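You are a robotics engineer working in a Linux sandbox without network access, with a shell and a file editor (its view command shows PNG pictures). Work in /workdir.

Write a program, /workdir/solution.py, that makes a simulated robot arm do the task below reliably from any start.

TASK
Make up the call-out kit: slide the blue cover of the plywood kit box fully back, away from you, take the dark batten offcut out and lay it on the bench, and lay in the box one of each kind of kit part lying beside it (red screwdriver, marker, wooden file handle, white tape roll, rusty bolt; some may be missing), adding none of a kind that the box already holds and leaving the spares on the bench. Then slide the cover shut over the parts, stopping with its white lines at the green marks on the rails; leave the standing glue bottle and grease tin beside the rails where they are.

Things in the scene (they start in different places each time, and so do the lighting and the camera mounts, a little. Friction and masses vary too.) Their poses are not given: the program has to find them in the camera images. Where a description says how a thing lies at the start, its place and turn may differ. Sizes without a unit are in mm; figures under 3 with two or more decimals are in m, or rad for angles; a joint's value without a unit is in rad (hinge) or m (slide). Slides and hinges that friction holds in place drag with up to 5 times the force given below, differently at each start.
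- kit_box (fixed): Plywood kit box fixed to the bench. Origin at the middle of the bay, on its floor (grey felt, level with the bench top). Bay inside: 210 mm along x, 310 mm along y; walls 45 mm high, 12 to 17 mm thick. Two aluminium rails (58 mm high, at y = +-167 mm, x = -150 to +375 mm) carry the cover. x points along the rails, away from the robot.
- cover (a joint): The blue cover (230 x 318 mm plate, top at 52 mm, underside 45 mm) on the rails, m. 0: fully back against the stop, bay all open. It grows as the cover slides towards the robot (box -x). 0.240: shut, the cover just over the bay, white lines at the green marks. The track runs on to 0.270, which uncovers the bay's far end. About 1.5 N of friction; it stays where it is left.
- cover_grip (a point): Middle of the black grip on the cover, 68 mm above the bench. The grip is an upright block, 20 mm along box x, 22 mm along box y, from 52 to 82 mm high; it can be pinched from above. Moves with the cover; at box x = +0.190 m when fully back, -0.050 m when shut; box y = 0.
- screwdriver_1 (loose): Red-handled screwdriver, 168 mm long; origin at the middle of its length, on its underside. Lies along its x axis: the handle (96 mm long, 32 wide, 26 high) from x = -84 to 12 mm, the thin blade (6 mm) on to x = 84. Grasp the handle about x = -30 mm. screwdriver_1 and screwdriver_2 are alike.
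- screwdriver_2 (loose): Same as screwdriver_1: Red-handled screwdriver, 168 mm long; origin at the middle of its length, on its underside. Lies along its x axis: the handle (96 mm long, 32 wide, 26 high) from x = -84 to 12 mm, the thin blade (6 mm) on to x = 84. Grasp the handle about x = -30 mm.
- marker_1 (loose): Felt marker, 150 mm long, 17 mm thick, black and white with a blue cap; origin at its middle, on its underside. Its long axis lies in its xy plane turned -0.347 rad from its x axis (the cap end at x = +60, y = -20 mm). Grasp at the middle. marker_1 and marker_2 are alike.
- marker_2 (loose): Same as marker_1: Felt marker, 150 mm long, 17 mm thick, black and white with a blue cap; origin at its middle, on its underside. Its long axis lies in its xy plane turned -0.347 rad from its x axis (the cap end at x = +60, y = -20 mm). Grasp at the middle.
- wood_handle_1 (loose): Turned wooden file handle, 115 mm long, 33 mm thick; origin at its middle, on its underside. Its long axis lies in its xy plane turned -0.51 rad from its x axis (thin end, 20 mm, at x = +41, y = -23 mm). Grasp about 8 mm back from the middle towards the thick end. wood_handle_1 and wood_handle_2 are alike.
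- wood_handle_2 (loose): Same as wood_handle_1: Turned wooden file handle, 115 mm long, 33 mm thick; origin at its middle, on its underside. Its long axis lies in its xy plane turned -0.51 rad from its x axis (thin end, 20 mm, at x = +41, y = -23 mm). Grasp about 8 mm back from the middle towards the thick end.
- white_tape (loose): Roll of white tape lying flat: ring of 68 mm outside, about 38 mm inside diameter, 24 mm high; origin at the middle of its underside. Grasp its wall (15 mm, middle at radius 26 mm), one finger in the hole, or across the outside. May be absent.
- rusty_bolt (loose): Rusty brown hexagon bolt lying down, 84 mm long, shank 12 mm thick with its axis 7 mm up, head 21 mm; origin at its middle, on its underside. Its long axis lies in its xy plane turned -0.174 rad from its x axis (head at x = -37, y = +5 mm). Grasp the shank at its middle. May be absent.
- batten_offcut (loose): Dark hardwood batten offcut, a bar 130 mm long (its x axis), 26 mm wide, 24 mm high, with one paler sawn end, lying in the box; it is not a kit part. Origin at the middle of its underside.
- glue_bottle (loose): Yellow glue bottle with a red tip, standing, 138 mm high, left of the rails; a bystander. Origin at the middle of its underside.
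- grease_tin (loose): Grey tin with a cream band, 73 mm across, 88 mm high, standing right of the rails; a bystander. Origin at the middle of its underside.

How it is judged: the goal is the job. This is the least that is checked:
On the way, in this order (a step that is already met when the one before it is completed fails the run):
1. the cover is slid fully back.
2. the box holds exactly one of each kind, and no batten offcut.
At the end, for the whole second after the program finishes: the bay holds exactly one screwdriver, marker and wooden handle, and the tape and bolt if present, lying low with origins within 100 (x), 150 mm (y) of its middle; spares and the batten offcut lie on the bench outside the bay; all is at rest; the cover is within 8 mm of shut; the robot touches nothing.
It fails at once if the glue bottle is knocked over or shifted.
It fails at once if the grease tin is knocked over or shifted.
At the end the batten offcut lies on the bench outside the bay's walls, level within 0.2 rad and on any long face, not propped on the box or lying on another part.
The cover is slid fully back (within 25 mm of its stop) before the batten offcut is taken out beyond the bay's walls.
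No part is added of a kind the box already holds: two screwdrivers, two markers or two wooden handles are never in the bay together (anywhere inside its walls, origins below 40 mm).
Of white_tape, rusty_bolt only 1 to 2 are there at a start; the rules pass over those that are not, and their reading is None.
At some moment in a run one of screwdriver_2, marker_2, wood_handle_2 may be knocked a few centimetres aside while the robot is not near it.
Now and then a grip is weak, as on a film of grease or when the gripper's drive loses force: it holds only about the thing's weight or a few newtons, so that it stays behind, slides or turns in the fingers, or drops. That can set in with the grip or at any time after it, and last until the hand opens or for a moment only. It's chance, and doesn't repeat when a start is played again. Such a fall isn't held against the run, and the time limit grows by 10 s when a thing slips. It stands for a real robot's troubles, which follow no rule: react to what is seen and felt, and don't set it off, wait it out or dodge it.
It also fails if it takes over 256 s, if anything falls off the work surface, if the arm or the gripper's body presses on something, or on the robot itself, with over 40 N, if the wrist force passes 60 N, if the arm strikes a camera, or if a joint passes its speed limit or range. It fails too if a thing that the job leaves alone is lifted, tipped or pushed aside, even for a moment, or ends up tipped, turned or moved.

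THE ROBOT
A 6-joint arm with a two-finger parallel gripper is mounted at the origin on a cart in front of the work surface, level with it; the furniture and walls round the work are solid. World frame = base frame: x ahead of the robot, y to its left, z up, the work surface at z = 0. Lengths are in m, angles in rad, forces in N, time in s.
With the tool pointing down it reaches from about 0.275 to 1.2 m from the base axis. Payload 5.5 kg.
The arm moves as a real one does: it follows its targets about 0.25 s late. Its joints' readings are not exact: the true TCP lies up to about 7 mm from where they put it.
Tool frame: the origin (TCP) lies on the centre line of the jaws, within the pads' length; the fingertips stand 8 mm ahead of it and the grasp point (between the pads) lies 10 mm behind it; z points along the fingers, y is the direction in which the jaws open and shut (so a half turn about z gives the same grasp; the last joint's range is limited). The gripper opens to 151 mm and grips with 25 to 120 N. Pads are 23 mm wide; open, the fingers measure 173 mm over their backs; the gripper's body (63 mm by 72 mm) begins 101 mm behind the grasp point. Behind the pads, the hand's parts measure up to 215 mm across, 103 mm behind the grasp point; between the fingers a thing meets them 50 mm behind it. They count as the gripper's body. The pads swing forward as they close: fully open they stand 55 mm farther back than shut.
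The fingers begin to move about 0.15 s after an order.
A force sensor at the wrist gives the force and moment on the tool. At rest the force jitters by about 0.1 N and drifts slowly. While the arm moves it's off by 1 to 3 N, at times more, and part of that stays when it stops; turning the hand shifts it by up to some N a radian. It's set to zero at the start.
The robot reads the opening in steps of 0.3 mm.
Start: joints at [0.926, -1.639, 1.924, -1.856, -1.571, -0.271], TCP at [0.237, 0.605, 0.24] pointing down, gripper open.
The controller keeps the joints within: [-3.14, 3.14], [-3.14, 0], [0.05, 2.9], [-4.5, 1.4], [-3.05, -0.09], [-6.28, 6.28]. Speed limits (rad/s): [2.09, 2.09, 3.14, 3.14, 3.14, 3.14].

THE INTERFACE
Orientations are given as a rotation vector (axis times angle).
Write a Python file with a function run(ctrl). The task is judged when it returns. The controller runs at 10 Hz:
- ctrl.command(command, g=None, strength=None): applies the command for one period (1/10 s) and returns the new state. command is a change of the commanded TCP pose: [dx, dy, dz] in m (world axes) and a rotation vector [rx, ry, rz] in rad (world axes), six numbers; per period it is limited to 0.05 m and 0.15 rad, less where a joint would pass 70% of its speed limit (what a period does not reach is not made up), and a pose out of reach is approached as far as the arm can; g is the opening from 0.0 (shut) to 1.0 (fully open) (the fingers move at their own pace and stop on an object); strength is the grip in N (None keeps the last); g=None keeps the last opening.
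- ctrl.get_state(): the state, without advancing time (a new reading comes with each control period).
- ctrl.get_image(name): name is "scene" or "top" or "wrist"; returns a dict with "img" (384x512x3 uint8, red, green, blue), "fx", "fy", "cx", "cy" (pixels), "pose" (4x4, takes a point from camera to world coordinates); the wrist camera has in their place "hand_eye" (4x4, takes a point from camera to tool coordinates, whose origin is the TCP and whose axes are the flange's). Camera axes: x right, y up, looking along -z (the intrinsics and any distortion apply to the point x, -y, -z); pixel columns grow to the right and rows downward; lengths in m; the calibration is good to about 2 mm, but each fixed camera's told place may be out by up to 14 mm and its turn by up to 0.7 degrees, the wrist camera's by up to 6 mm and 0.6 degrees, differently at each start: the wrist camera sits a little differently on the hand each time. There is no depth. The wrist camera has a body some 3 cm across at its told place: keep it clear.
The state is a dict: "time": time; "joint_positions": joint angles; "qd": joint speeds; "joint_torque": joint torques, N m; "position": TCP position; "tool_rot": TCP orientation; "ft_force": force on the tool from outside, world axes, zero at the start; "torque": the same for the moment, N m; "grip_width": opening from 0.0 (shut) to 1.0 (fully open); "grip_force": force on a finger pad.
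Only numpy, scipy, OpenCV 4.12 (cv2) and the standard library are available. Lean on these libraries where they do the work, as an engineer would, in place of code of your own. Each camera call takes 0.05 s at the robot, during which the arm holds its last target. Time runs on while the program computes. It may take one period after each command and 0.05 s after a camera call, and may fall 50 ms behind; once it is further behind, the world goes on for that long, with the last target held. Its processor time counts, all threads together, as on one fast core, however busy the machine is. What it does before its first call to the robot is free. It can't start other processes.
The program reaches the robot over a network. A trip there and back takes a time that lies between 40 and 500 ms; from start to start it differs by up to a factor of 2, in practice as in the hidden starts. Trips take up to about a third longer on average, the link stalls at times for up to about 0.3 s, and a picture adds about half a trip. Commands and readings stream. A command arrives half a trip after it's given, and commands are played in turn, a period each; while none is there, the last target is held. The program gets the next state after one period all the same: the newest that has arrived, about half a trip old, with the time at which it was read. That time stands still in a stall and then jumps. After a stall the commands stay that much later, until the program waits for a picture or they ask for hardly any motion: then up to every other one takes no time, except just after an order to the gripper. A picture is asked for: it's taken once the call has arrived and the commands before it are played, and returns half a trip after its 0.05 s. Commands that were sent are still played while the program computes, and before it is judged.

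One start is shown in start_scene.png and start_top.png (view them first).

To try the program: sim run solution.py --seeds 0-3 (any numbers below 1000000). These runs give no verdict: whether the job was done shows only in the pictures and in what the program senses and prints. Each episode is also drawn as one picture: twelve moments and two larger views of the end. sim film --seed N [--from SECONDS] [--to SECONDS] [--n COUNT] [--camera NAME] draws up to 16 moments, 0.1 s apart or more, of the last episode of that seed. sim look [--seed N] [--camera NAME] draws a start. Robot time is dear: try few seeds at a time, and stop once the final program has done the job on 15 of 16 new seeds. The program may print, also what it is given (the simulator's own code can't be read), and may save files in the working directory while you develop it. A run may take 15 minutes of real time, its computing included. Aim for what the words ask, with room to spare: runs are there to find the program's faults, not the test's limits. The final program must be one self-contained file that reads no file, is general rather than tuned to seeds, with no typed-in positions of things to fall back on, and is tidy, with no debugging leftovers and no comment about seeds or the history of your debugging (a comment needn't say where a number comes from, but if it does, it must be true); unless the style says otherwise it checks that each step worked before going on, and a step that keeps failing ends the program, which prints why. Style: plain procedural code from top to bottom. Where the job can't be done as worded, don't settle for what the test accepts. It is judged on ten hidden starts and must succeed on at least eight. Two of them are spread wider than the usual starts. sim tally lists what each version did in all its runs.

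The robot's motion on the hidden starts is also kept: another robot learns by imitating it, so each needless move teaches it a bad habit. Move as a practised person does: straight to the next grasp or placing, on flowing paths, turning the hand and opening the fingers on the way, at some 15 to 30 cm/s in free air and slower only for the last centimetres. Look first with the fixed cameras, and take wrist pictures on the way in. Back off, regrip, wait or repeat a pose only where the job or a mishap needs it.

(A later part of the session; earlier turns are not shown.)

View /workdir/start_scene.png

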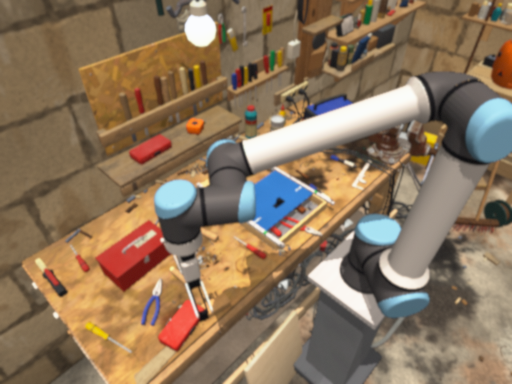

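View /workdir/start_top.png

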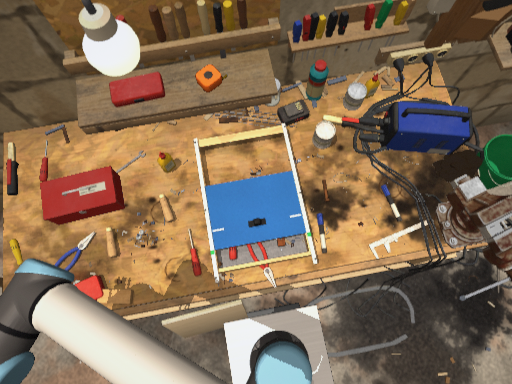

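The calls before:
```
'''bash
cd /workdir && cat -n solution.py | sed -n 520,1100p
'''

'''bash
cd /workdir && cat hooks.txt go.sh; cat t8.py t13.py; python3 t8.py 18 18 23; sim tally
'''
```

```text
   520	    corner = points.min((0, 1)) - 0.09
   521	    columns, rows = ((points.max((0, 1)) + 0.09 - corner) / cell).astype(int)
   522	    undersides = shape[:, 3] + poses[0, 2]
   523	    free, gaps = np.ones((rows, columns), np.uint8), np.full(len(poses), 0.07)
   524	    drawn = np.any(np.abs((discs[:, :2] - corner) / cell - (columns / 2, rows / 2))
   525	                   > (columns / 2 + 20, rows / 2 + 20), 1)
   526	    for underside in np.unique(undersides)[::-1]:
   527	        new = ~drawn & (discs[:, 3] >= underside)
   528	        for x, y, radius in np.round((discs[new, :3] - (*corner, 0)) * 16 / cell).astype(int).tolist():
   529	            cv2.circle(free, (x, y), radius, 0, -1, shift=4)
   530	        drawn |= new
   531	        if not free.all():
   532	            level = undersides == underside
   533	            distance = sample(cv2.distanceTransform(free, cv2.DIST_L2, 5), (points[:, level] - corner) / cell)
   534	            gaps = np.minimum(gaps, np.min(distance * cell - shape[level, 2], 1))
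   535	    return gaps
   536	
   537	
   538	def plan_grasp(world, thing, yaw):
   539	    """The way to take a thing: at its balance point, well open and turned little from this yaw."""
   540	    kind, spec = thing["kind"], KINDS[thing["kind"]]
   541	    shifts = spec["grasp"] + np.unique(np.linspace(-1, 1, 7) * spec["leeway"])
   542	    turns = np.arange(48) * np.pi / 24 + yaw - thing["pose"][3] if kind == "tape" else (0, np.pi)
   543	    ways = [(pose_grid(shifts, [0.0], turns), spec["width"], 0.0)]
   544	    if "length" in spec:
   545	        end_to_end = pose_grid([0.0], np.linspace(-0.005, 0.005, 5), (-np.pi / 2, np.pi / 2))
   546	        ways.append((end_to_end, spec["length"], 0.003))
   547	    discs = obstacles(world, all_but(world, thing))
   548	    grasps = []
   549	    for offsets, width, awkward in ways:
   550	        hands = compose(thing["pose"], offsets)
   551	        camera = spread_out(hands, CAMERA)[:, 0]
   552	        shelf_gap = np.maximum(SHELF_X - camera[:, 0], SHELF_END_Y - camera[:, 1]) - 0.025
   553	        penalty = (awkward + 0.12 * np.linalg.norm(offsets[:, :2] - (spec["grasp"], 0), axis=1)
   554	                   + 0.002 * np.abs(wrap(hands[:, 3] - yaw)))
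   555	        for slack in (0.011, 0.008, 0.006, 0.004):
   556	            slack = min(slack, (MAX_OPENING - width) / 2)
   557	            gaps = np.minimum(shelf_gap, clearance(hands, hand_shape(kind, width + 2 * slack), discs))
   558	            merit = np.minimum(gaps, slack) + 0.1 * np.minimum(gaps, 0.02) + 0.1 * slack - penalty
   559	            best = np.argmax(merit - (gaps < 0))
   560	            grasps.append(dict(offset=offsets[best], yaw=wrap(hands[best, 3]), width=width,
   561	                               opening=width + 2 * slack, gap=gaps[best], merit=merit[best]))
   562	            if gaps[best] > slack:
   563	                break
   564	    return max(grasps, key=lambda grasp: grasp["merit"] - (grasp["gap"] < 0))
   565	
   566	
   567	def hand_pose(kind, pose, grasp):
   568	    """Where the hand is when it has this grasp on a thing at this pose."""
   569	    return compose(pose, grasp["offset"] + (0, 0, KINDS[kind]["tip"] + TIP_REACH - setback(grasp["width"]), 0))
   570	
   571	
   572	def plan_bay(world, things):
   573	    """A place in the bay for the first thing that leaves the widest gaps as the rest follow."""
   574	    box = world["box"]
   575	    fixed = obstacles(world, all_but(world, *things))
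   576	    options = []
   577	    for thing in things:
   578	        kind, grasp = thing["kind"], thing["grasp"]
   579	        yaws = [0.0, np.copysign(np.pi / 2, grasp["yaw"] - box[3])] if kind in ("tape", "bolt") else [0.0]
   580	        local = pose_grid(np.arange(-0.06, 0.061, 0.01), np.arange(-0.12, 0.121, 0.004), yaws)
   581	        turn = 0.1 * np.abs(box[3] + local[:, 3] - grasp["yaw"])
   582	        local[:, 3] -= grasp["offset"][3]
   583	        shape = held_shape(kind, grasp)
   584	        gaps = clearance(compose(box, local), shape, fixed)
   585	        keep = gaps >= min(0.003, gaps.max())
   586	        options.append((kind, local[keep], turn[keep], shape, gaps[keep]))
   587	    layouts = []
   588	    for enough in (0.016, 0.012, 0.009, 0.006):
   589	        for sweep in ((-0.3, 1), (0.3, 1)):
   590	            laid, least = [], enough
   591	            for kind, local, turn, shape, gaps in options:
   592	                poses = compose(box, local)
   593	                if laid:
   594	                    gaps = np.minimum(gaps, clearance(poses, shape, np.concatenate([*map(discs_of, laid)])))
   595	                best = np.argmax(200 * np.minimum(gaps, enough) - local[:, :2] @ sweep - turn)
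   596	                laid.append(dict(kind=kind, pose=poses[best], gap=gaps[best]))
   597	                least = min(least, gaps[best])
   598	            layouts.append((least, laid[0]))
   599	        least, first = max(layouts, key=lambda layout: layout[0])
   600	        if least > enough - 0.003:
   601	            break
   602	    if first["gap"] < -0.002:
   603	        raise RuntimeError(f"there is no room left in the bay for the {first['kind']}")
   604	    return first["pose"]
   605	
   606	
   607	def plan_batten_spot(world, batten, next_things):
   608	    """A free patch of bench beside the box, on the way to the part that is wanted next."""
   609	    ys = np.arange(0.22, 0.47, 0.01)
   610	    local = pose_grid(np.arange(-0.12, 0.2, 0.01), np.r_[-ys, ys], [-batten["grasp"]["offset"][3]])
   611	    poses = compose(world["box"], local)
   612	    poses = poses[(poses[:, 0] > MIN_REACH + 0.06) & (poses[:, 0] < SHELF_X - 0.16)]
   613	    shape = held_shape("batten", batten["grasp"])
   614	    gaps = clearance(poses, shape, obstacles(world, all_but(world, batten)))
   615	    tidy = clearance(poses, shape[shape[:, 3] == 0], world["litter"])
   616	    path = sum(np.linalg.norm(poses[:, :2] - thing["pose"][:2], axis=1) for thing in [batten, *next_things[:1]])
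   617	    best = np.argmax(20 * np.minimum(gaps, 0.05) + 10 * np.minimum(tidy, 0.01) - path)
   618	    if gaps[best] < 0.005:
   619	        raise RuntimeError("there is no free bench for the batten")
   620	    return poses[best]
   621	
   622	
   623	def carry_height(world, start, end):
   624	    """High enough to pass the rails, and the bottle and tin if they stand near the way."""
   625	    line = np.linspace(start[:2], end[:2], 20)
   626	    standing = world["standing"][world["standing"][:, 2] > 0.01]
   627	    gaps = np.linalg.norm(standing[:, None, :2] - line, axis=2).min(1) - standing[:, 2]
   628	    return max([CARRY_Z, start[2] + 0.08, *(standing[gaps < 0.09, 3] + 0.05)])
   629	
   630	
   631	def resting_line(world, thing, pose):
   632	    """Height at its origin and slope of a thing let down at this pose on what was there before it."""
   633	    body, spec = BODIES[thing["kind"]], KINDS[thing["kind"]]
   634	    s = np.linspace(np.min(body[:, 0] - body[:, 2]), np.max(body[:, 0] + body[:, 2]), 31)
   635	    across = np.linspace(-0.7, 0.7, 7) * spec["width"] / 2
   636	    local = pose_grid(s, across, [0.0])
   637	    own = np.any(np.linalg.norm(local[:, None, :2] - body[:, :2], axis=2) < body[:, 2] - 0.002, 1)
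   638	    points = spread_out(pose[None], local)[0]
   639	    earlier = world["things"][:[other is thing for other in world["things"]].index(True)]
   640	    discs = np.concatenate([world["walls"], *map(discs_of, earlier)])
   641	    under = np.linalg.norm(points[:, None] - discs[:, :2], axis=2) < discs[:, 2] - 0.003
   642	    on_cover = np.all(np.abs(in_frame(world["box"], points) - (world["slide"], 0)) < COVER_HALF, 1)
   643	    floor = own * np.maximum((under * discs[:, 3]).max(1), on_cover * COVER_TOP)
   644	    floor = floor.reshape(len(across), -1).max(0)
   645	    back, front = s < spec["grasp"] - 1e-4, s > spec["grasp"] + 1e-4
   646	    slopes = (floor[front] - floor[back, None]) / (s[front] - s[back, None])
   647	    heights = floor[back, None] - slopes * s[back, None]
   648	    highest = np.argmax(heights + slopes * spec["grasp"])
   649	    return heights.flat[highest], slopes.flat[highest]
   650	
   651	
   652	def settle(world, thing, sighting, view):
   653	    """Take over a sighting, at that depth along the line of sight at which the thing can rest."""
   654	    choices = []
   655	    for level in np.arange(0, 0.061, 0.01):
   656	        pose = along_sight(view, sighting, level)
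   657	        pose[2], slope = resting_line(world, thing, pose)
   658	        doubt = abs(pose[2] - level) + 0.2 * abs(level - sighting["pose"][2]) + 0.1 * level
   659	        choices.append((doubt, pose, slope))
   660	        if level == 0 and pose[2] == 0 and sighting["pose"][2] < 0.03:
   661	            break
   662	    _, thing["pose"], thing["slope"] = min(choices, key=lambda choice: choice[0])
   663	
   664	
   665	# ================================================================ moving
   666	def start_arm(ctrl):
   667	    state = ctrl.get_state()
   668	    arm = dict(ctrl=ctrl, state=state, bench=0.0, hand_eye=None, free_force=state["ft_force"])
   669	    arm["pose"] = measured_pose(arm)
   670	    arm["sent"] = arm["pose"] + (0, 0, bench_level(arm, arm["pose"]), 0)
   671	    return arm
   672	
   673	
   674	def bench_level(arm, xy):
   675	    """Height at which the arm's own readings put the bench top."""
   676	    return arm["bench"] + SAG * np.hypot(xy[0], xy[1])
   677	
   678	
   679	def measured_pose(arm):
   680	    position = arm["state"]["position"]
   681	    x_axis = Rotation.from_rotvec(arm["state"]["tool_rot"]).apply((1, 0, 0))
   682	    return np.r_[position - (0, 0, bench_level(arm, position)), np.arctan2(x_axis[1], x_axis[0])]
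   683	
   684	
   685	def grip_width(arm):
   686	    return arm["state"]["grip_width"] * MAX_OPENING
   687	
   688	
   689	def step(arm, pose, opening=None):
   690	    target = pose + (0, 0, bench_level(arm, pose), 0)
   691	    dx, dy, dz, turn = target - arm["sent"]
   692	    order = None if opening is None else opening / MAX_OPENING
   693	    arm["state"] = arm["ctrl"].command([dx, dy, dz, 0, 0, turn], order, None if order is None else GRIP_FORCE)
   694	    arm["pose"], arm["sent"] = pose, target
   695	
   696	
   697	def hold(arm, periods, opening=None):
   698	    for period in range(periods):
   699	        step(arm, arm["pose"], opening if period == 0 else None)
   700	
   701	
   702	def trajectory(corners, speed):
   703	    """A pose per period along the corners, rounded off, easing in to the last."""
   704	    scale = np.array([1, 1, 1, TURN_RADIUS])
   705	    corners = np.array(corners) * scale
   706	    corners = corners[np.r_[True, np.linalg.norm(np.diff(corners, axis=0), axis=1) > 1e-4]]
   707	    if len(corners) < 2:
   708	        return []
   709	    points = [corners[0]]
   710	    t = np.linspace(0, 1, 24)[:, None]
   711	    for before, corner, after in zip(corners, corners[1:], corners[2:]):
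   712	        legs = np.array([before - corner, after - corner])
   713	        lengths = np.linalg.norm(legs, axis=1)
   714	        cuts = np.minimum(0.45 * lengths, np.where(np.abs(legs[:, 2]) > 0.9 * lengths, 0.05, 0.1))
   715	        enter, leave = corner + legs * (cuts / lengths)[:, None]
   716	        points.extend((1 - t) ** 2 * enter + 2 * t * (1 - t) * corner + t ** 2 * leave)
   717	    points = np.array([*points, corners[-1]])
   718	    along = np.r_[0, np.cumsum(np.linalg.norm(np.diff(points, axis=0), axis=1))]
   719	    s, ds = np.linspace(0, along[-1], 8 + int(along[-1] / 0.002), retstep=True)
   720	    path = np.stack([np.interp(s, along, column) for column in points.T], 1)
   721	    bend = np.linalg.norm(np.gradient(np.gradient(path, ds, axis=0), ds, axis=0), axis=1)
   722	    limit = np.minimum(np.sqrt(1.5 * ACCELERATION / (bend + 1e-6)), 0.035 + 5 * (s[-1] - s))
   723	    limit = np.minimum(limit, speed)
   724	    limit[[0, -1]] = 0
   725	    speeds = np.sqrt(np.min(limit ** 2 + 2 * ACCELERATION * np.abs(s[:, None] - s), 1))
   726	    times = np.r_[0, np.cumsum(2 * ds / (speeds[1:] + speeds[:-1]))]
   727	    ticks = np.linspace(0, times[-1], int(np.ceil(times[-1] / PERIOD)) + 1)[1:]
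   728	    return np.stack([np.interp(ticks, times, column) for column in path.T], 1) / scale
   729	
   730	
   731	def glide(arm, corners, opening=None, when=lambda pose: pose[2] > 0.1, held=None, speed=SPEED):
   732	    """Follow the corners and set the opening on the way, by default as soon as the hand is up.
   733	
   734	    Returns "done", or stops early with "lost" (the held width is gone) or "blocked".
   735	    """
   736	    limit = FORCE_GUARD + np.linalg.norm(arm["state"]["ft_force"] - arm["free_force"])
   737	    trail = [arm["pose"]]
   738	    for pose in trajectory([arm["pose"], *corners], speed):
   739	        pose[:2] *= max(1, MIN_REACH / np.hypot(*pose[:2]))
   740	        pose[0] = min(pose[0], SHELF_X - 0.045)
   741	        due = opening is not None and when(pose)
   742	        step(arm, pose, opening if due else None)
   743	        opening = None if due else opening
   744	        trail.append(pose)
   745	        if np.linalg.norm(arm["state"]["ft_force"] - arm["free_force"]) > limit:
   746	            touched = measured_pose(arm)
   747	            nearest = np.argmin(np.linalg.norm(np.array(trail)[:, :3] - touched[:3], axis=1))
   748	            for earlier in trail[max(nearest - 2, 0):-1][::-1]:
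   749	                step(arm, earlier)
   750	            hold(arm, 5)
   751	            return "blocked"
   752	        if held is not None and grip_width(arm) < 0.5 * held:
   753	            return "lost"
   754	    return "done"
   755	
   756	
   757	def travel(arm, target, opening=None):
   758	    """Rise clear of the bench if need be and go to a pose in free air."""
   759	    corners = [target]
   760	    if arm["pose"][2] < 0.1:
   761	        corners.insert(0, at_height(arm["pose"], min(target[2], 0.16)))
   762	    if glide(arm, corners, opening) != "done":
   763	        raise RuntimeError("the hand met something in what should be free air")
   764	
   765	
   766	def wrist_view(arm):
   767	    """A wrist picture with its camera pose, allowing for the arm still closing on its target."""
   768	    for _ in range(2):
   769	        asked = arm["ctrl"].get_state()["time"]
   770	        picture = arm["ctrl"].get_image("wrist")
   771	        arm["state"] = arm["ctrl"].get_state()
   772	        if 0.05 < arm["state"]["time"] - asked < 0.24:      # after a stall the reading may not fit the picture
   773	            break
   774	    arm["free_force"] = arm["state"]["ft_force"]
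   775	    now = measured_pose(arm)
   776	    tool = frame_of(now + 0.5 * (now - arm["pose"])) @ rigid((0, 0, 0), (np.pi, 0, 0))
   777	    fingertip = np.array([0.0115, 0, 0.008 - setback(grip_width(arm))])
   778	    rows = project(dict(picture, pose=arm["hand_eye"]), fingertip)[1] - 2
< truncated lines 260-304 >
...world):
   824	    """Measure the box from just above the grip; this ties the bench and the top camera to the arm."""
   825	    rough = world["box"]
   826	    travel(arm, compose(rough, (world["slide"] + GRIP_X - 0.055, 0, LOOK_Z, 0)), 0.0)
   827	    hold(arm, 2)
   828	    box, world["slide"] = measure_box(wrist_view(arm), compose(rough, (world["slide"], 0, 0, 0)), 0.02, (36, 10, 4))
   829	    arm["bench"] += box[2]
   830	    arm["pose"] = arm["pose"] - (0, 0, box[2], 0)
   831	    box[2] = 0
   832	    for thing in world["things"]:
   833	        thing["pose"] = compose(box, (*in_frame(rough, thing["pose"]), 0, thing["pose"][3] - rough[3]))
   834	    for name in ("walls", "standing", "litter"):
   835	        world[name][:, :2] = spread_out(box[None], in_frame(rough, world[name]))[0]
   836	    world["top_pose"] = frame_of(box) @ np.linalg.inv(frame_of(rough)) @ world["top_pose"]
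   837	    world["box"] = box
   838	
   839	
   840	def push_cover(arm, world, goal):
   841	    """Push the cover along by its grip with the shut fingers, which puts no side load on the rails."""
   842	    way = np.sign(goal - world["slide"])
   843	    behind = compose(world["box"], (world["slide"] + GRIP_X - way * (PUSH_OFFSET + 0.012), 0, PUSH_Z, 0))
   844	    end = compose(world["box"], (goal + GRIP_X - way * PUSH_OFFSET, 0, PUSH_Z, 0))
   845	    if (glide(arm, [at_height(behind, 0.16), behind], 0.0) != "done"
   846	            or glide(arm, [end], speed=0.22) != "done"):
   847	        return False
   848	    hold(arm, 4)
   849	    world["slide"] = goal
   850	    return True
   851	
   852	
   853	def creep_cover(arm, world, goal):
   854	    """Push on slowly until the cover is at the goal or is felt to meet something."""
   855	    along = compose(world["box"], (1, 0, 0, 0)) - world["box"]
   856	    pushes, time = [], None
   857	    while world["slide"] < goal:
   858	        advance = CREEP_SPEED * PERIOD * (arm["state"]["time"] != time)      # stand still in a stall
   859	        time = arm["state"]["time"]
   860	        step(arm, arm["pose"] + advance * along)
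   861	        world["slide"] += advance
   862	        pushes.append((arm["free_force"] - arm["state"]["ft_force"]) @ along[:3])
   863	        if pushes[-1] > min(np.median(pushes) + 7, 18):
   864	            step(arm, arm["pose"] - 0.004 * along)
   865	            world["slide"] -= 0.002
   866	            print(f"Something stops the cover {1000 * (COVER_TRAVEL - world['slide']):.0f} mm short of its stop.")
   867	            return
   868	
   869	
   870	def look_in_bay(arm, world, opening):
   871	    """Update what is in the bay; returns the picture and the things missed where they should be."""
   872	    box = world["box"]
   873	    travel(arm, compose(box, (-0.025, -0.02, BAY_LOOK_Z, 0)), opening)
   874	    view = wrist_view(arm)
   875	    inside = {thing["kind"]: thing for thing in world["things"] if in_bay(box, thing)}
   876	    outside = {kind: [thing for thing in world["things"] if thing["kind"] == kind and not in_bay(box, thing)]
   877	               for kind in KINDS}
   878	    expected = [kind for kind in KINDS if kind in inside or len(outside[kind]) == KINDS[kind]["count"] - 1
   879	                and kind not in ("tape", "bolt")]
   880	    seen = find_things(with_layers(view, box, 2), KINDS,
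   881	                       lambda xy: np.all(np.abs(in_frame(box, xy)) < BAY - 0.005, 1), (0.0,), expected)
   882	    best = {sighting["kind"]: sighting for sighting in reversed(seen)}
   883	    for kind, sighting in best.items():
   884	        if kind in inside:
   885	            settle(world, inside[kind], sighting, view)
   886	            inside[kind]["seen_from"] = arm["pose"]
   887	            continue
   888	        if len(outside[kind]) == KINDS[kind]["count"]:      # one too many: the least sure is false
   889	            weakest = min(outside[kind], key=lambda thing: thing["match"])
   890	            if weakest["match"] > sighting["match"] - 0.05:
   891	                continue
   892	            world["things"] = all_but(world, weakest)
   893	        world["things"].insert(0, dict(sighting, slope=0.0, seen_from=arm["pose"]))
   894	    return view, [thing for kind, thing in inside.items() if kind not in best]
   895	
   896	
   897	def open_cover(arm, world):
   898	    goal = COVER_TRAVEL - STOP_GAP
   899	    for _ in range(TRIES):
   900	        pushed = push_cover(arm, world, max(min(goal, world["track"]), world["slide"] + 0.001))
   901	        if pushed:
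   902	            creep_cover(arm, world, goal)
   903	        view, _ = look_in_bay(arm, world, KINDS["batten"]["width"] + 0.022)
   904	        slide = cover_seen_at(view, world["box"])
   905	        if pushed and (slide is None or slide > world["slide"] - 0.008):
   906	            return
   907	        world["slide"] = world["track"] = goal - 0.005 if slide is None else slide
   908	        world["track"] = max(world["track"], goal - 0.03)
   909	    raise RuntimeError("the cover does not slide back")
   910	
   911	
   912	def shut_cover(arm, world):
   913	    for _ in range(TRIES):
   914	        push_cover(arm, world, 0.0)
   915	        travel(arm, compose(world["box"], (world["slide"] + GRIP_X + 0.01, 0, LOOK_Z, 0)))
   916	        cover = compose(world["box"], (world["slide"], 0, 0, 0))
   917	        _, world["slide"] = measure_box(wrist_view(arm), cover, 0.02, (36, 10, 4))
   918	        if abs(world["slide"]) < 0.004:
   919	            return
   920	    raise RuntimeError("the cover does not stop at the green marks")
   921	
   922	
   923	def pair_up(things, sightings):
   924	    """Each thing with the sighting of its kind that accounts for it best, and how far apart they are."""
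   925	    if not things or not sightings:
   926	        return []
   927	    apart = np.array([[np.linalg.norm(thing["pose"][:2] - sighting["pose"][:2])
   928	                       + 10 * (thing["kind"] != sighting["kind"]) for sighting in sightings] for thing in things])
   929	    pairs = zip(*linear_sum_assignment(apart - 0.5 * np.array([sighting["match"] for sighting in sightings])))
   930	    return [(things[i], sightings[j], apart[i, j]) for i, j in pairs if apart[i, j] < 10]
   931	
   932	
   933	def glance_at_bench(arm, world):
   934	    """Follow, with the top camera, any of the paired parts on the bench that has been knocked aside."""
   935	    things = [thing for thing in world["things"]
   936	              if KINDS[thing["kind"]]["count"] > 1 and not in_bay(world["box"], thing) and lies_flat(thing)]
   937	    places = np.array([thing["pose"][:2] for thing in things]).reshape(-1, 2)
   938	    view = with_layers(dict(arm["ctrl"].get_image("top"), pose=world["top_pose"]), world["box"])
   939	
   940	    def near_one(xy):
   941	        near = np.linalg.norm(xy[:, None] - places, axis=2).min(1, initial=1) < 0.12
   942	        return near & (np.abs(in_frame(world["box"], xy)[:, 1]) > RAIL_Y + 0.012)
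   943	
   944	    for thing, sighting, apart in pair_up(things, find_things(view, {thing["kind"] for thing in things}, near_one)):
   945	        if 0.012 < apart < 0.12 and sighting["match"] > thing["match"] - 0.12:
   946	            thing["pose"] = sighting["pose"]
   947	
   948	
   949	def look_for(arm, world, thing, hand, reach, levels, opening):
   950	    """Look for the thing within reach of where it was, and at its neighbours; returns whether it is seen."""
   951	    travel(arm, hand, opening)
   952	    view = with_layers(wrist_view(arm), world["box"], 2)
   953	    was = thing["pose"][:2]
   954	    near = [other for other in world["things"] if other["kind"] == thing["kind"]
   955	            or KINDS[other["kind"]]["count"] > 1 and np.linalg.norm(other["pose"][:2] - was) < 0.15]
   956	    seen = find_things(view, {other["kind"] for other in near}, lambda xy: np.linalg.norm(xy - was, axis=1) < reach, levels)
   957	    for other, sighting, apart in pair_up(near, seen):
   958	        if other is thing:
   959	            if len(levels) > 1:
   960	                settle(world, thing, sighting, view)
   961	            else:
   962	                thing["pose"] = sighting["pose"]
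   963	            thing["seen_from"] = arm["pose"]
   964	        elif apart < 0.1 and not in_bay(world["box"], other):
   965	            other["pose"] = along_sight(view, sighting, 0.0)
   966	    return thing["seen_from"] is arm["pose"]
   967	
   968	
   969	def search(arm, world, thing):
   970	    """Look round for a thing that has slipped away; returns whether it turned up."""
   971	    for shift in ((0, 0), (0.12, 0), (-0.12, 0), (0, 0.2), (0, -0.2)):
   972	        hand = look_pose(thing["pose"][:2] + shift, BAY_LOOK_Z, world["box"][3])
   973	        if look_for(arm, world, thing, hand, 0.35, LEVELS, KINDS[thing["kind"]]["width"] + 0.022):
   974	            return True
   975	    return False
   976	
   977	
   978	def move_thing(arm, world, thing, goal):
   979	    """Take the thing and lay it at the goal; returns whether that went smoothly."""
   980	    kind, grasp = thing["kind"], thing["grasp"]
   981	    take = hand_pose(kind, thing["pose"], grasp) + (0, 0, thing["slope"] * grasp["offset"][0], 0)
   982	    take[3] = grasp["yaw"]
   983	    release = hand_pose(kind, goal, grasp) + (0, 0, DROP, 0)
   984	
   985	    if glide(arm, [at_height(take, take[2] + 0.1), take], grasp["opening"]) != "done":
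   986	        return False
   987	    held = close_fingers(arm)
   988	    if abs(held + PAD_GIVE - grasp["width"]) > 0.007:
   989	        hold(arm, 4, grasp["opening"])
   990	        return False
   991	    world["things"] = all_but(world, thing) + [thing]
   992	
   993	    height = carry_height(world, take, release)
   994	    # the grip is eased just before touchdown, so that a thing sitting low in the fingers can give way
   995	    eased = dict(opening=held + KINDS[kind]["ease"], when=lambda pose: np.linalg.norm(pose - release) < 0.016)
   996	    outcome = glide(arm, [at_height(take, height), at_height(release, height), release], held=held, **eased)
   997	    if outcome == "blocked" and np.linalg.norm(arm["pose"][:2] - release[:2]) > 0.01:
   998	        corners = [at_height(arm["pose"], height + 0.08), at_height(release, height + 0.08), release]
   999	        outcome = glide(arm, corners, held=held, speed=0.15, **eased)
  1000	    if outcome == "lost":
  1001	        thing["pose"] = np.r_[measured_pose(arm)[:2], 0, thing["pose"][3]]
  1002	        return False
  1003	    hold(arm, 2)
  1004	    still_held = grip_width(arm) > 0.5 * held
  1005	    hold(arm, 1, grasp["width"] + 2 * RELEASE_GAP)
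  1006	    thing["pose"], thing["slope"] = goal, 0.0
  1007	    glance_at_bench(arm, world)      # while the fingers open
  1008	    return outcome == "done" and still_held
  1009	
  1010	
  1011	def lies_flat(thing):
  1012	    return thing["pose"][2] < 0.004 and abs(thing["slope"]) < 0.1
  1013	
  1014	
  1015	def things_to_move(arm, world):
  1016	    """The batten until it lies on the bench, then for each kind not yet packed the handiest one."""
  1017	    box, wanted = world["box"], []
  1018	    for kind in ("batten", *KIT):
  1019	        alike = [thing for thing in world["things"] if thing["kind"] == kind]
  1020	        astray = [thing for thing in alike if not lies_flat(thing)]
  1021	        packed = [thing for thing in alike if in_bay(box, thing)]
  1022	        choice = astray or (packed if kind == "batten" else [] if packed else alike)
  1023	        if not alike and kind not in ("tape", "bolt"):
  1024	            raise RuntimeError(f"no {kind} can be found")
  1025	        for thing in choice:
  1026	            thing["grasp"] = plan_grasp(world, thing, arm["pose"][3] if thing["seen_from"] is arm["pose"] else box[3])
  1027	        if choice:
  1028	            wanted.append(min(choice, key=lambda thing: np.linalg.norm(thing["pose"][:2] - box[:2])
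  1029	                              - 60 * thing["grasp"]["merit"] - 0.55 * (thing["seen_from"] is arm["pose"])))
  1030	    return wanted
  1031	
  1032	
  1033	def fill_box(arm, world):
  1034	    """Move one thing after another, finding it again after a mishap, until a look shows the bay right."""
  1035	    mishaps = dict.fromkeys(KINDS, 0)
  1036	    while True:
  1037	        wanted = things_to_move(arm, world)
  1038	        if not wanted:
  1039	            for thing in look_in_bay(arm, world, 0.0)[1]:
  1040	                if not search(arm, world, thing):
  1041	                    print(f"The {thing['kind']} was let go in the bay but cannot be made out there.")
  1042	            wanted = things_to_move(arm, world)
  1043	            if not wanted:
  1044	                return
  1045	            mishaps[wanted[0]["kind"]] += 1
  1046	        thing = wanted[0]
  1047	        kind = thing["kind"]
  1048	        if mishaps[kind] >= TRIES:
  1049	            raise RuntimeError(f"the {kind} could not be put in its place in {TRIES} tries")
  1050	        if thing["seen_from"] is not arm["pose"]:
  1051	            hand = look_pose(thing["pose"], LOOK_Z, thing["grasp"]["yaw"])
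  1052	            levels = (0.0,) if lies_flat(thing) else LEVELS
  1053	            if not (look_for(arm, world, thing, hand, 0.13, levels, thing["grasp"]["opening"])
  1054	                    or thing["match"] > KINDS[kind]["sure"] + 0.06 and search(arm, world, thing)):
  1055	                print(f"There is no {kind} where the top picture seemed to show one.")
  1056	                world["things"] = all_but(world, thing)
  1057	            continue
  1058	        if thing["grasp"]["gap"] < -0.001:
  1059	            raise RuntimeError(f"there is no room for the fingers round the {kind}")
  1060	        goal = plan_batten_spot(world, thing, wanted[1:]) if kind == "batten" else plan_bay(world, wanted)
  1061	        if not move_thing(arm, world, thing, goal):
  1062	            mishaps[kind] += 1
  1063	            print(f"The {kind} slipped or was missed; looking for it.")
  1064	            if not search(arm, world, thing):
  1065	                raise RuntimeError(f"the {kind} was lost and cannot be found")
  1066	
  1067	
  1068	def run(ctrl):
  1069	    try:
  1070	        arm = start_arm(ctrl)
  1071	        top = ctrl.get_image("top")
  1072	        arm["hand_eye"] = calibrate_hand_eye(ctrl.get_image("wrist"), grip_width(arm))
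  1073	        box, slide = measure_box(top, guess_cover(top), 0.0005, (3,))
  1074	        world = dict(survey_bench(top, at_height(box, 0.0)), slide=slide, top_pose=top["pose"])
  1075	        look_at_cover(arm, world)
  1076	        open_cover(arm, world)
  1077	        glance_at_bench(arm, world)
  1078	        fill_box(arm, world)
  1079	        shut_cover(arm, world)
  1080	        print("The kit is made up and the cover is shut.")
  1081	    except RuntimeError as error:
  1082	        print("Stopped:", error)
```

```text

# ---- development logging (not part of the solution)
import pickle as _pk, time as _tm, traceback as _tb
np.set_printoptions(precision=3,suppress=True,linewidth=200)
_L=dict(log=[],pics=[],ev=[]); _C={}
def _t(): return _C['c'].get_state()['time']
def _say(*a): print('%.1f'%_t(),*a)
_step=step
def step(arm,pose,opening=None):
    if 'LOW' in globals() and _C.get('carry') in LOW and opening is None and False: pass
    if 'DROPS' in globals() and _C.get('carry') is not None:
        k=_C['carry']; f=DROPS.get(k)
        if f and f(in_frame(_C['w']['box'],pose),pose): DROPS.pop(k); _C['drop']=3; opening=grip_width(arm)+.02; _say('TEST DROP',k)
    if _C.get('drop'):
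        _C['drop']-=1
        if _C['drop']==0: opening=0.0
    _step(arm,pose,opening); _L['log'].append((pose.copy(),opening,arm['state'],measured_pose(arm),_C.get('carry')))
_wv=wrist_view
def wrist_view(arm):
    v=_wv(arm); _L['pics'].append(dict(v,state=arm['state'],k=len(_L['log']),seen=[],he=arm['hand_eye'],target=arm['pose'].copy(),now=measured_pose(arm))); return v
_ft=find_things
def find_things(*a):
    r=_ft(*a)
    if len(_L['pics'])==1 or 'top' not in _L['pics'][-1]: _say('top' if 'top' in _L['pics'][-1] else 'seen',' | '.join('%s %.2f %.3f %.3f %.2f%s'%(t['kind'][:3],t['match'],*t['pose'][[0,1]],wrap(t['pose'][3]),'^%.3f'%t['pose'][2] if t['pose'][2] else '') for t in r))
    _L['pics'][-1]['seen']=[dict(t) for t in r]; return r
_mb=measure_box
def measure_box(*a):
    r=_mb(*a); _say('box',r[0],'slide %.4f'%r[1]); return r
_cs=cover_seen_at
def cover_seen_at(*a):
    r=_cs(*a); _say('cover at',r); return r
_cf=close_fingers
def close_fingers(arm):
    r=_cf(arm); _say('held %.4f'%r,'F',arm['state']['ft_force'],'gf %.0f'%arm['state']['grip_force']); _C['carry']=_C['kind']; return r
_mt=move_thing
def move_thing(arm,world,thing,goal):
    g=thing['grasp']; _C['kind']=thing['kind']; _C['w']=world
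    _say('MOVE',thing['kind'],thing['pose'],'slope %.2f'%thing['slope'],'off',g['offset'],'open %.3f gap %.3f'%(g['opening'],g['gap']),'goal',goal,in_frame(world['box'],goal))
    r=_mt(arm,world,thing,goal); _C['carry']=None; _L['world']=world; return r
_gl=glide
def glide(*a,**k):
    r=_gl(*a,**k)
    if r!='done': _say('GLIDE',r,a[0]['pose'],a[0]['state']['ft_force'])
    return r
_run=run
class _P:
    def __init__(s,c): s.c=c; s.command=c.command; s.get_state=c.get_state
    def get_image(s,n):
        d=s.c.get_image(n)
        if n=='top': _L['pics'].append(dict(d,seen=[],k=len(_L['log']),state=s.c.get_state(),top=1))
        elif 'first' not in _L: _L['first']=d
        return d
def run(ctrl):
    _C['c']=ctrl
    try: _run(_P(ctrl))
    except Exception: print(_tb.format_exc())
    finally:
        f='data/tmp_%d.pkl'%(_tm.time_ns()); _pk.dump(_L,open(f,'wb')); print('FILE',f)
#!/bin/bash
cd /workdir; (cat solution.py hooks.txt; echo "$2") > dev.py; sim run dev.py --seeds $1 | python3 ren.py run | tee -a runs.log
import pickle,sys,numpy as np,cv2,solution as S
np.set_printoptions(precision=1,suppress=True,linewidth=200)
d=pickle.load(open(f'data/run_{sys.argv[1]}.pkl','rb')); a,b=map(float,sys.argv[2:4])
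for p,o,st,m,c in d['log']:
    if a<st['time']<b: print('%.2f'%st['time'],p[:3]*1000,m[:3]*1000,o and round(o,3),'w%.1f'%(st['grip_width']*151),'gf%.0f'%st['grip_force'],st['ft_force'],(st['torque']*100))
import pickle,sys,glob,numpy as np,cv2,solution as S,collections
sc=collections.defaultdict(list); gal=[]; false=collections.defaultdict(list)
for v in S.KINDS.values(): v['sure']=.35; v['count']=3
for f in sorted(glob.glob('data/run_[0-9]*.pkl')):
  d=pickle.load(open(f,'rb'))
  if 'world' not in d: continue
  box=d['world']['box']
  for p in d['pics']:
    if 'now' not in p or not p['seen']: continue
    v=S.with_layers(p,box,2); ref=[t for t in p['seen'] if t['pose'][2]==0 and not(t['kind']=='handle' and t['match']<.65)]
    if not ref: continue
    inbay=p['pose'][2,3]>.45 and np.abs(S.in_frame(box,p['target'])-(-.025,-.02)).max()<.005
    allowed=(lambda xy:np.all(np.abs(S.in_frame(box,xy))<S.BAY-.005,1)) if inbay else (lambda xy:np.linalg.norm(xy-ref[0]['pose'][:2],axis=1)<.13)
    new=S.find_things(v,S.KINDS if inbay else {t['kind'] for t in ref},allowed); used=[]
    for t in ref:
        c=[n for n in new if n['kind']==t['kind'] and np.linalg.norm(n['pose'][:2]-t['pose'][:2])<.03]
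        if not allowed(t['pose'][None,:2])[0]: continue
        sc[t['kind']].append((round(float(c[0]['match']),2) if c else 0,f[9:-4],round(p['state']['time']))); used+=c[:1]
        if c and t['kind']=='handle':
            X,Y=np.meshgrid(np.arange(.075,-.075,-.0007),np.arange(.03,-.03,-.0007),indexing='ij')
            o=cv2.remap(p['img'],S.project(p,S.transform(S.frame_of(c[0]['pose']),np.stack([X,Y,0*X+.0165],-1))).astype('f4'),None,1)[...,::-1].copy()
            for x in (.054,.041,-.054): o[int((.075-x)/.0007),::3]=(255,0,0)
            o[::4,43]=(255,0,0); cv2.putText(o,'%.2f'%c[0]['match'],(2,12),0,.45,(0,0,0),1,16); gal.append(o)
    for n in new:
        if not any(n is u for u in used): false[n['kind']].append((round(float(n['match']),2),f[9:-4],round(p['state']['time']),'bay' if inbay else ''))
for k in sc: print(k,len(sc[k]),'low',sorted(sc[k])[:5],'\n   other',sorted(false[k])[::-1][:5])
while len(gal)%22: gal.append(gal[0]*0)
cv2.imwrite('a.png',np.vstack([np.hstack(gal[i:i+22]) for i in range(0,len(gal),22)]))
18.05 [ 507.9 -434.3   62. ] [ 507.7 -434.1   14.1] None w66.2 gf33 [ 0.6 -0.2 -1.8] [-3.2 -0.2 -0.3]
18.15 [ 507.9 -434.2   87. ] [ 507.7 -434.1   23.2] None w66.2 gf33 [0.7 0.5 0.1] [-1.9  0.2 -0.1]
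18.25 [ 508.3 -428.7  105.8] [ 507.9 -434.3   37.9] None w66.2 gf33 [-0.2 -1.3  0.4] [-2.4  1.  -1.2]
18.35 [ 509.4 -413.8  120. ] [ 508.2 -434.5   57.1] None w66.2 gf33 [ 0.6 -0.5 -0.6] [-10.5  -0.7  -0.4]
18.45 [ 511.1 -389.9  129.4] [ 508.5 -432.7   77.3] None w66.2 gf33 [ 0.7 -2.3 -1.1] [-20.8   1.4  -1.1]
18.54 [ 513.1 -363.   133.8] [ 509.1 -426.8   94.3] None w66.2 gf33 [-0.2 -1.5  0.8] [-28.2   0.9   0.7]
18.65 [ 515.1 -335.7  135. ] [ 510.3 -412.6  110.7] None w66.2 gf33 [ 1.1 -2.6  0.1] [-24.9   1.8   0.6]
18.75 [ 517.1 -308.4  135. ] [ 511.9 -393.2  121.5] None w66.2 gf33 [-0.9 -3.  -0. ] [-16.3   0.9   0.5]
18.84 [ 519.1 -281.1  135. ] [ 513.5 -371.8  127.8] None w66.2 gf33 [ 0.1 -0.5 -1.1] [-11.9   0.3  -0.2]
18.95 [ 521.1 -253.8  135. ] [ 515.7 -344.4  131.9] None w66.2 gf33 [-0.2 -0.  -0.3] [-6.7  0.5 -1.6]
19.05 [ 523.1 -226.5  135. ] [ 517.7 -317.9  133.7] None w66.2 gf33 [ 1.3 -1.7 -0.2] [-3.8 -0.3 -1.7]
19.14 [ 525.  -199.2  135. ] [ 519.6 -293.2  134.5] None w66.2 gf33 [ 1.3 -1.9 -0.7] [-4.4  0.4 -1.3]
19.23 [ 527.  -171.9  135. ] [ 521.5 -268.4  134.9] None w66.2 gf33 [ 1.3  0.8 -2.6] [-2.8  1.  -0.2]
19.35 [ 529.  -144.6  134.1] [ 523.8 -236.6  135.1] 0.086 w66.2 gf33 [ 0.7 -0.6 -1. ] [-3.6 -0.5 -0.6]
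19.45 [ 531.  -117.6  130.2] [ 525.9 -209.4  135.1] None w66.2 gf33 [ 1.1 -0.2  0.5] [-4.1 -1.2 -0.8]
19.55 [532.8 -93.1 121.4] [ 527.9 -182.2  134.7] 0.0 w72.4 gf0 [ 2.3 -2.9  0.3] [-1.1 -0.3  2. ]
19.65 [534.  -76.9 107.6] [ 530.  -155.2  133.1] None w85.8 gf0 [-0.1 -1.   0.6] [ 1.4  0.2 -1. ]
19.75 [534.5 -70.4  89.5] [ 531.8 -129.2  128.7] None w79.9 gf0 [ 2.4 -0.1  0.7] [ 9.4 -2.2 -0.1]
19.85 [534.5 -70.2  65.4] [ 533.4 -106.8  120.6] None w64.0 gf0 [-0.8  1.1  0. ] [19.6 -2.  -1.5]
19.94 [534.5 -70.2  43.1] [534.3 -91.5 109.4] None w49.2 gf0 [0.7 1.7 1.4] [20.5 -0.7 -1.9]
20.04 [534.5 -70.2  27.6] [535.  -81.3  92.9] None w33.2 gf0 [0.1 1.4 1.1] [15.  -1.1  0.4]
20.15 [534.5 -70.2  17.8] [535.3 -75.5  71.7] 0.067 w15.9 gf0 [ 0.8 -0.1  0.8] [ 6.5 -2.3 -1.3]
20.24 [534.5 -70.2  21.3] [535.2 -73.   54.3] None w1.4 gf0 [-0.1 -0.2 -0.7] [ 2.4 -1.1 -1. ]
20.35 [534.5 -70.2  31.5] [534.9 -71.5  37.6] None w6.4 gf0 [ 1.6 -0.3 -1.1] [-1.2 -1.2 -1.2]
20.41 [534.5 -70.2  48.6] [535.3 -71.6  32.5] None w15.6 gf44 [-20.6   6.4  87. ] [ 69.8 905.2 -14.6]
20.55 [534.5 -70.2  31.5] [535.6 -71.2  29.8] None w38.3 gf0 [-0.3  1.4 -2. ] [11.2 17.8 -1. ]
20.65 [534.5 -70.2  21.3] [534.6 -70.3  34.2] None w54.5 gf0 [ 0.1  0.3 -0. ] [-0.7  1.7 -0.3]
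20.75 [534.5 -70.2  17.8] [535.  -70.4  35.4] None w67.0 gf0 [0.6 0.2 0.9] [-1.1 -2.  -0.2]
20.84 [534.5 -70.2  17.8] [534.8 -70.4  31.3] None w67.3 gf0 [0.7 0.1 0.1] [-3.1 -0.8 -1.9]
20.95 [534.5 -70.2  17.8] [534.6 -70.2  25.4] None w67.3 gf2 [-0.5 -0.   5.3] [ 1.4  0.7 -3.3]
21.05 [534.5 -70.2  17.8] [534.8 -70.3  22. ] None w67.3 gf0 [-0.2  0.2 -1.6] [-4.5 -1.2 -1.4]
21.15 [534.5 -70.2  17.8] [534.5 -70.2  19.7] None w67.3 gf0 [ 0.4 -0.6  0.1] [-9.9 -5.6 -1.5]
21.24 [534.5 -70.2  17.8] [534.5 -70.2  18.8] None w67.3 gf0 [ 0.3 -0.6  0.4] [-9.1 -5.6 -1. ]
version 1, probe0.py: 2 runs, on seeds 0-1; peak wrist force 0 N, highest fall 0 mm, largest shift of a thing to be left alone 0 mm
version 2, probe0.py: 24 runs, on seeds 0-23; peak wrist force 0 N, highest fall 0 mm, largest shift of a thing to be left alone 0 mm
version 3, probe1.py: 1 runs, on seeds 1; peak wrist force 56 N, highest fall 0 mm, largest shift of a thing to be left alone 0 mm
version 4, probe2.py: 1 runs, on seeds 2; peak wrist force 34 N, highest fall 0 mm, largest shift of a thing to be left alone 0 mm
version 5, probe3.py: 5 runs, on seeds 3-7; peak wrist force 72 N, highest fall 0 mm, largest shift of a thing to be left alone 0 mm
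version 6, dev.py: 2 runs, on seeds 1-2; peak wrist force 29 N, highest fall 0 mm, largest shift of a thing to be left alone 0 mm
version 7, dev.py: 4 runs, on seeds 2,6,10,23; peak wrist force 70 N, highest fall 1 mm, largest shift of a thing to be left alone 0 mm
version 8, dev.py: 4 runs, on seeds 0,9-10,13; peak wrist force 30 N, highest fall 0 mm, largest shift of a thing to be left alone 0 mm
version 9, dev.py: 4 runs, on seeds 4,8,10,20; peak wrist force 23 N, highest fall 6 mm, largest shift of a thing to be left alone 0 mm
version 10, dev.py: 4 runs, on seeds 3,5,11,14; peak wrist force 62 N, highest fall 93 mm, largest shift of a thing to be left alone 0 mm
version 11, dev.py: 4 runs, on seeds 3,5,11,14; peak wrist force 50 N, highest fall 0 mm, largest shift of a thing to be left alone 0 mm
version 12, dev.py: 4 runs, on seeds 7,12,15,18; peak wrist force 57 N, highest fall 98 mm, largest shift of a thing to be left alone 0 mm
The program as it stands hasn't run.
```

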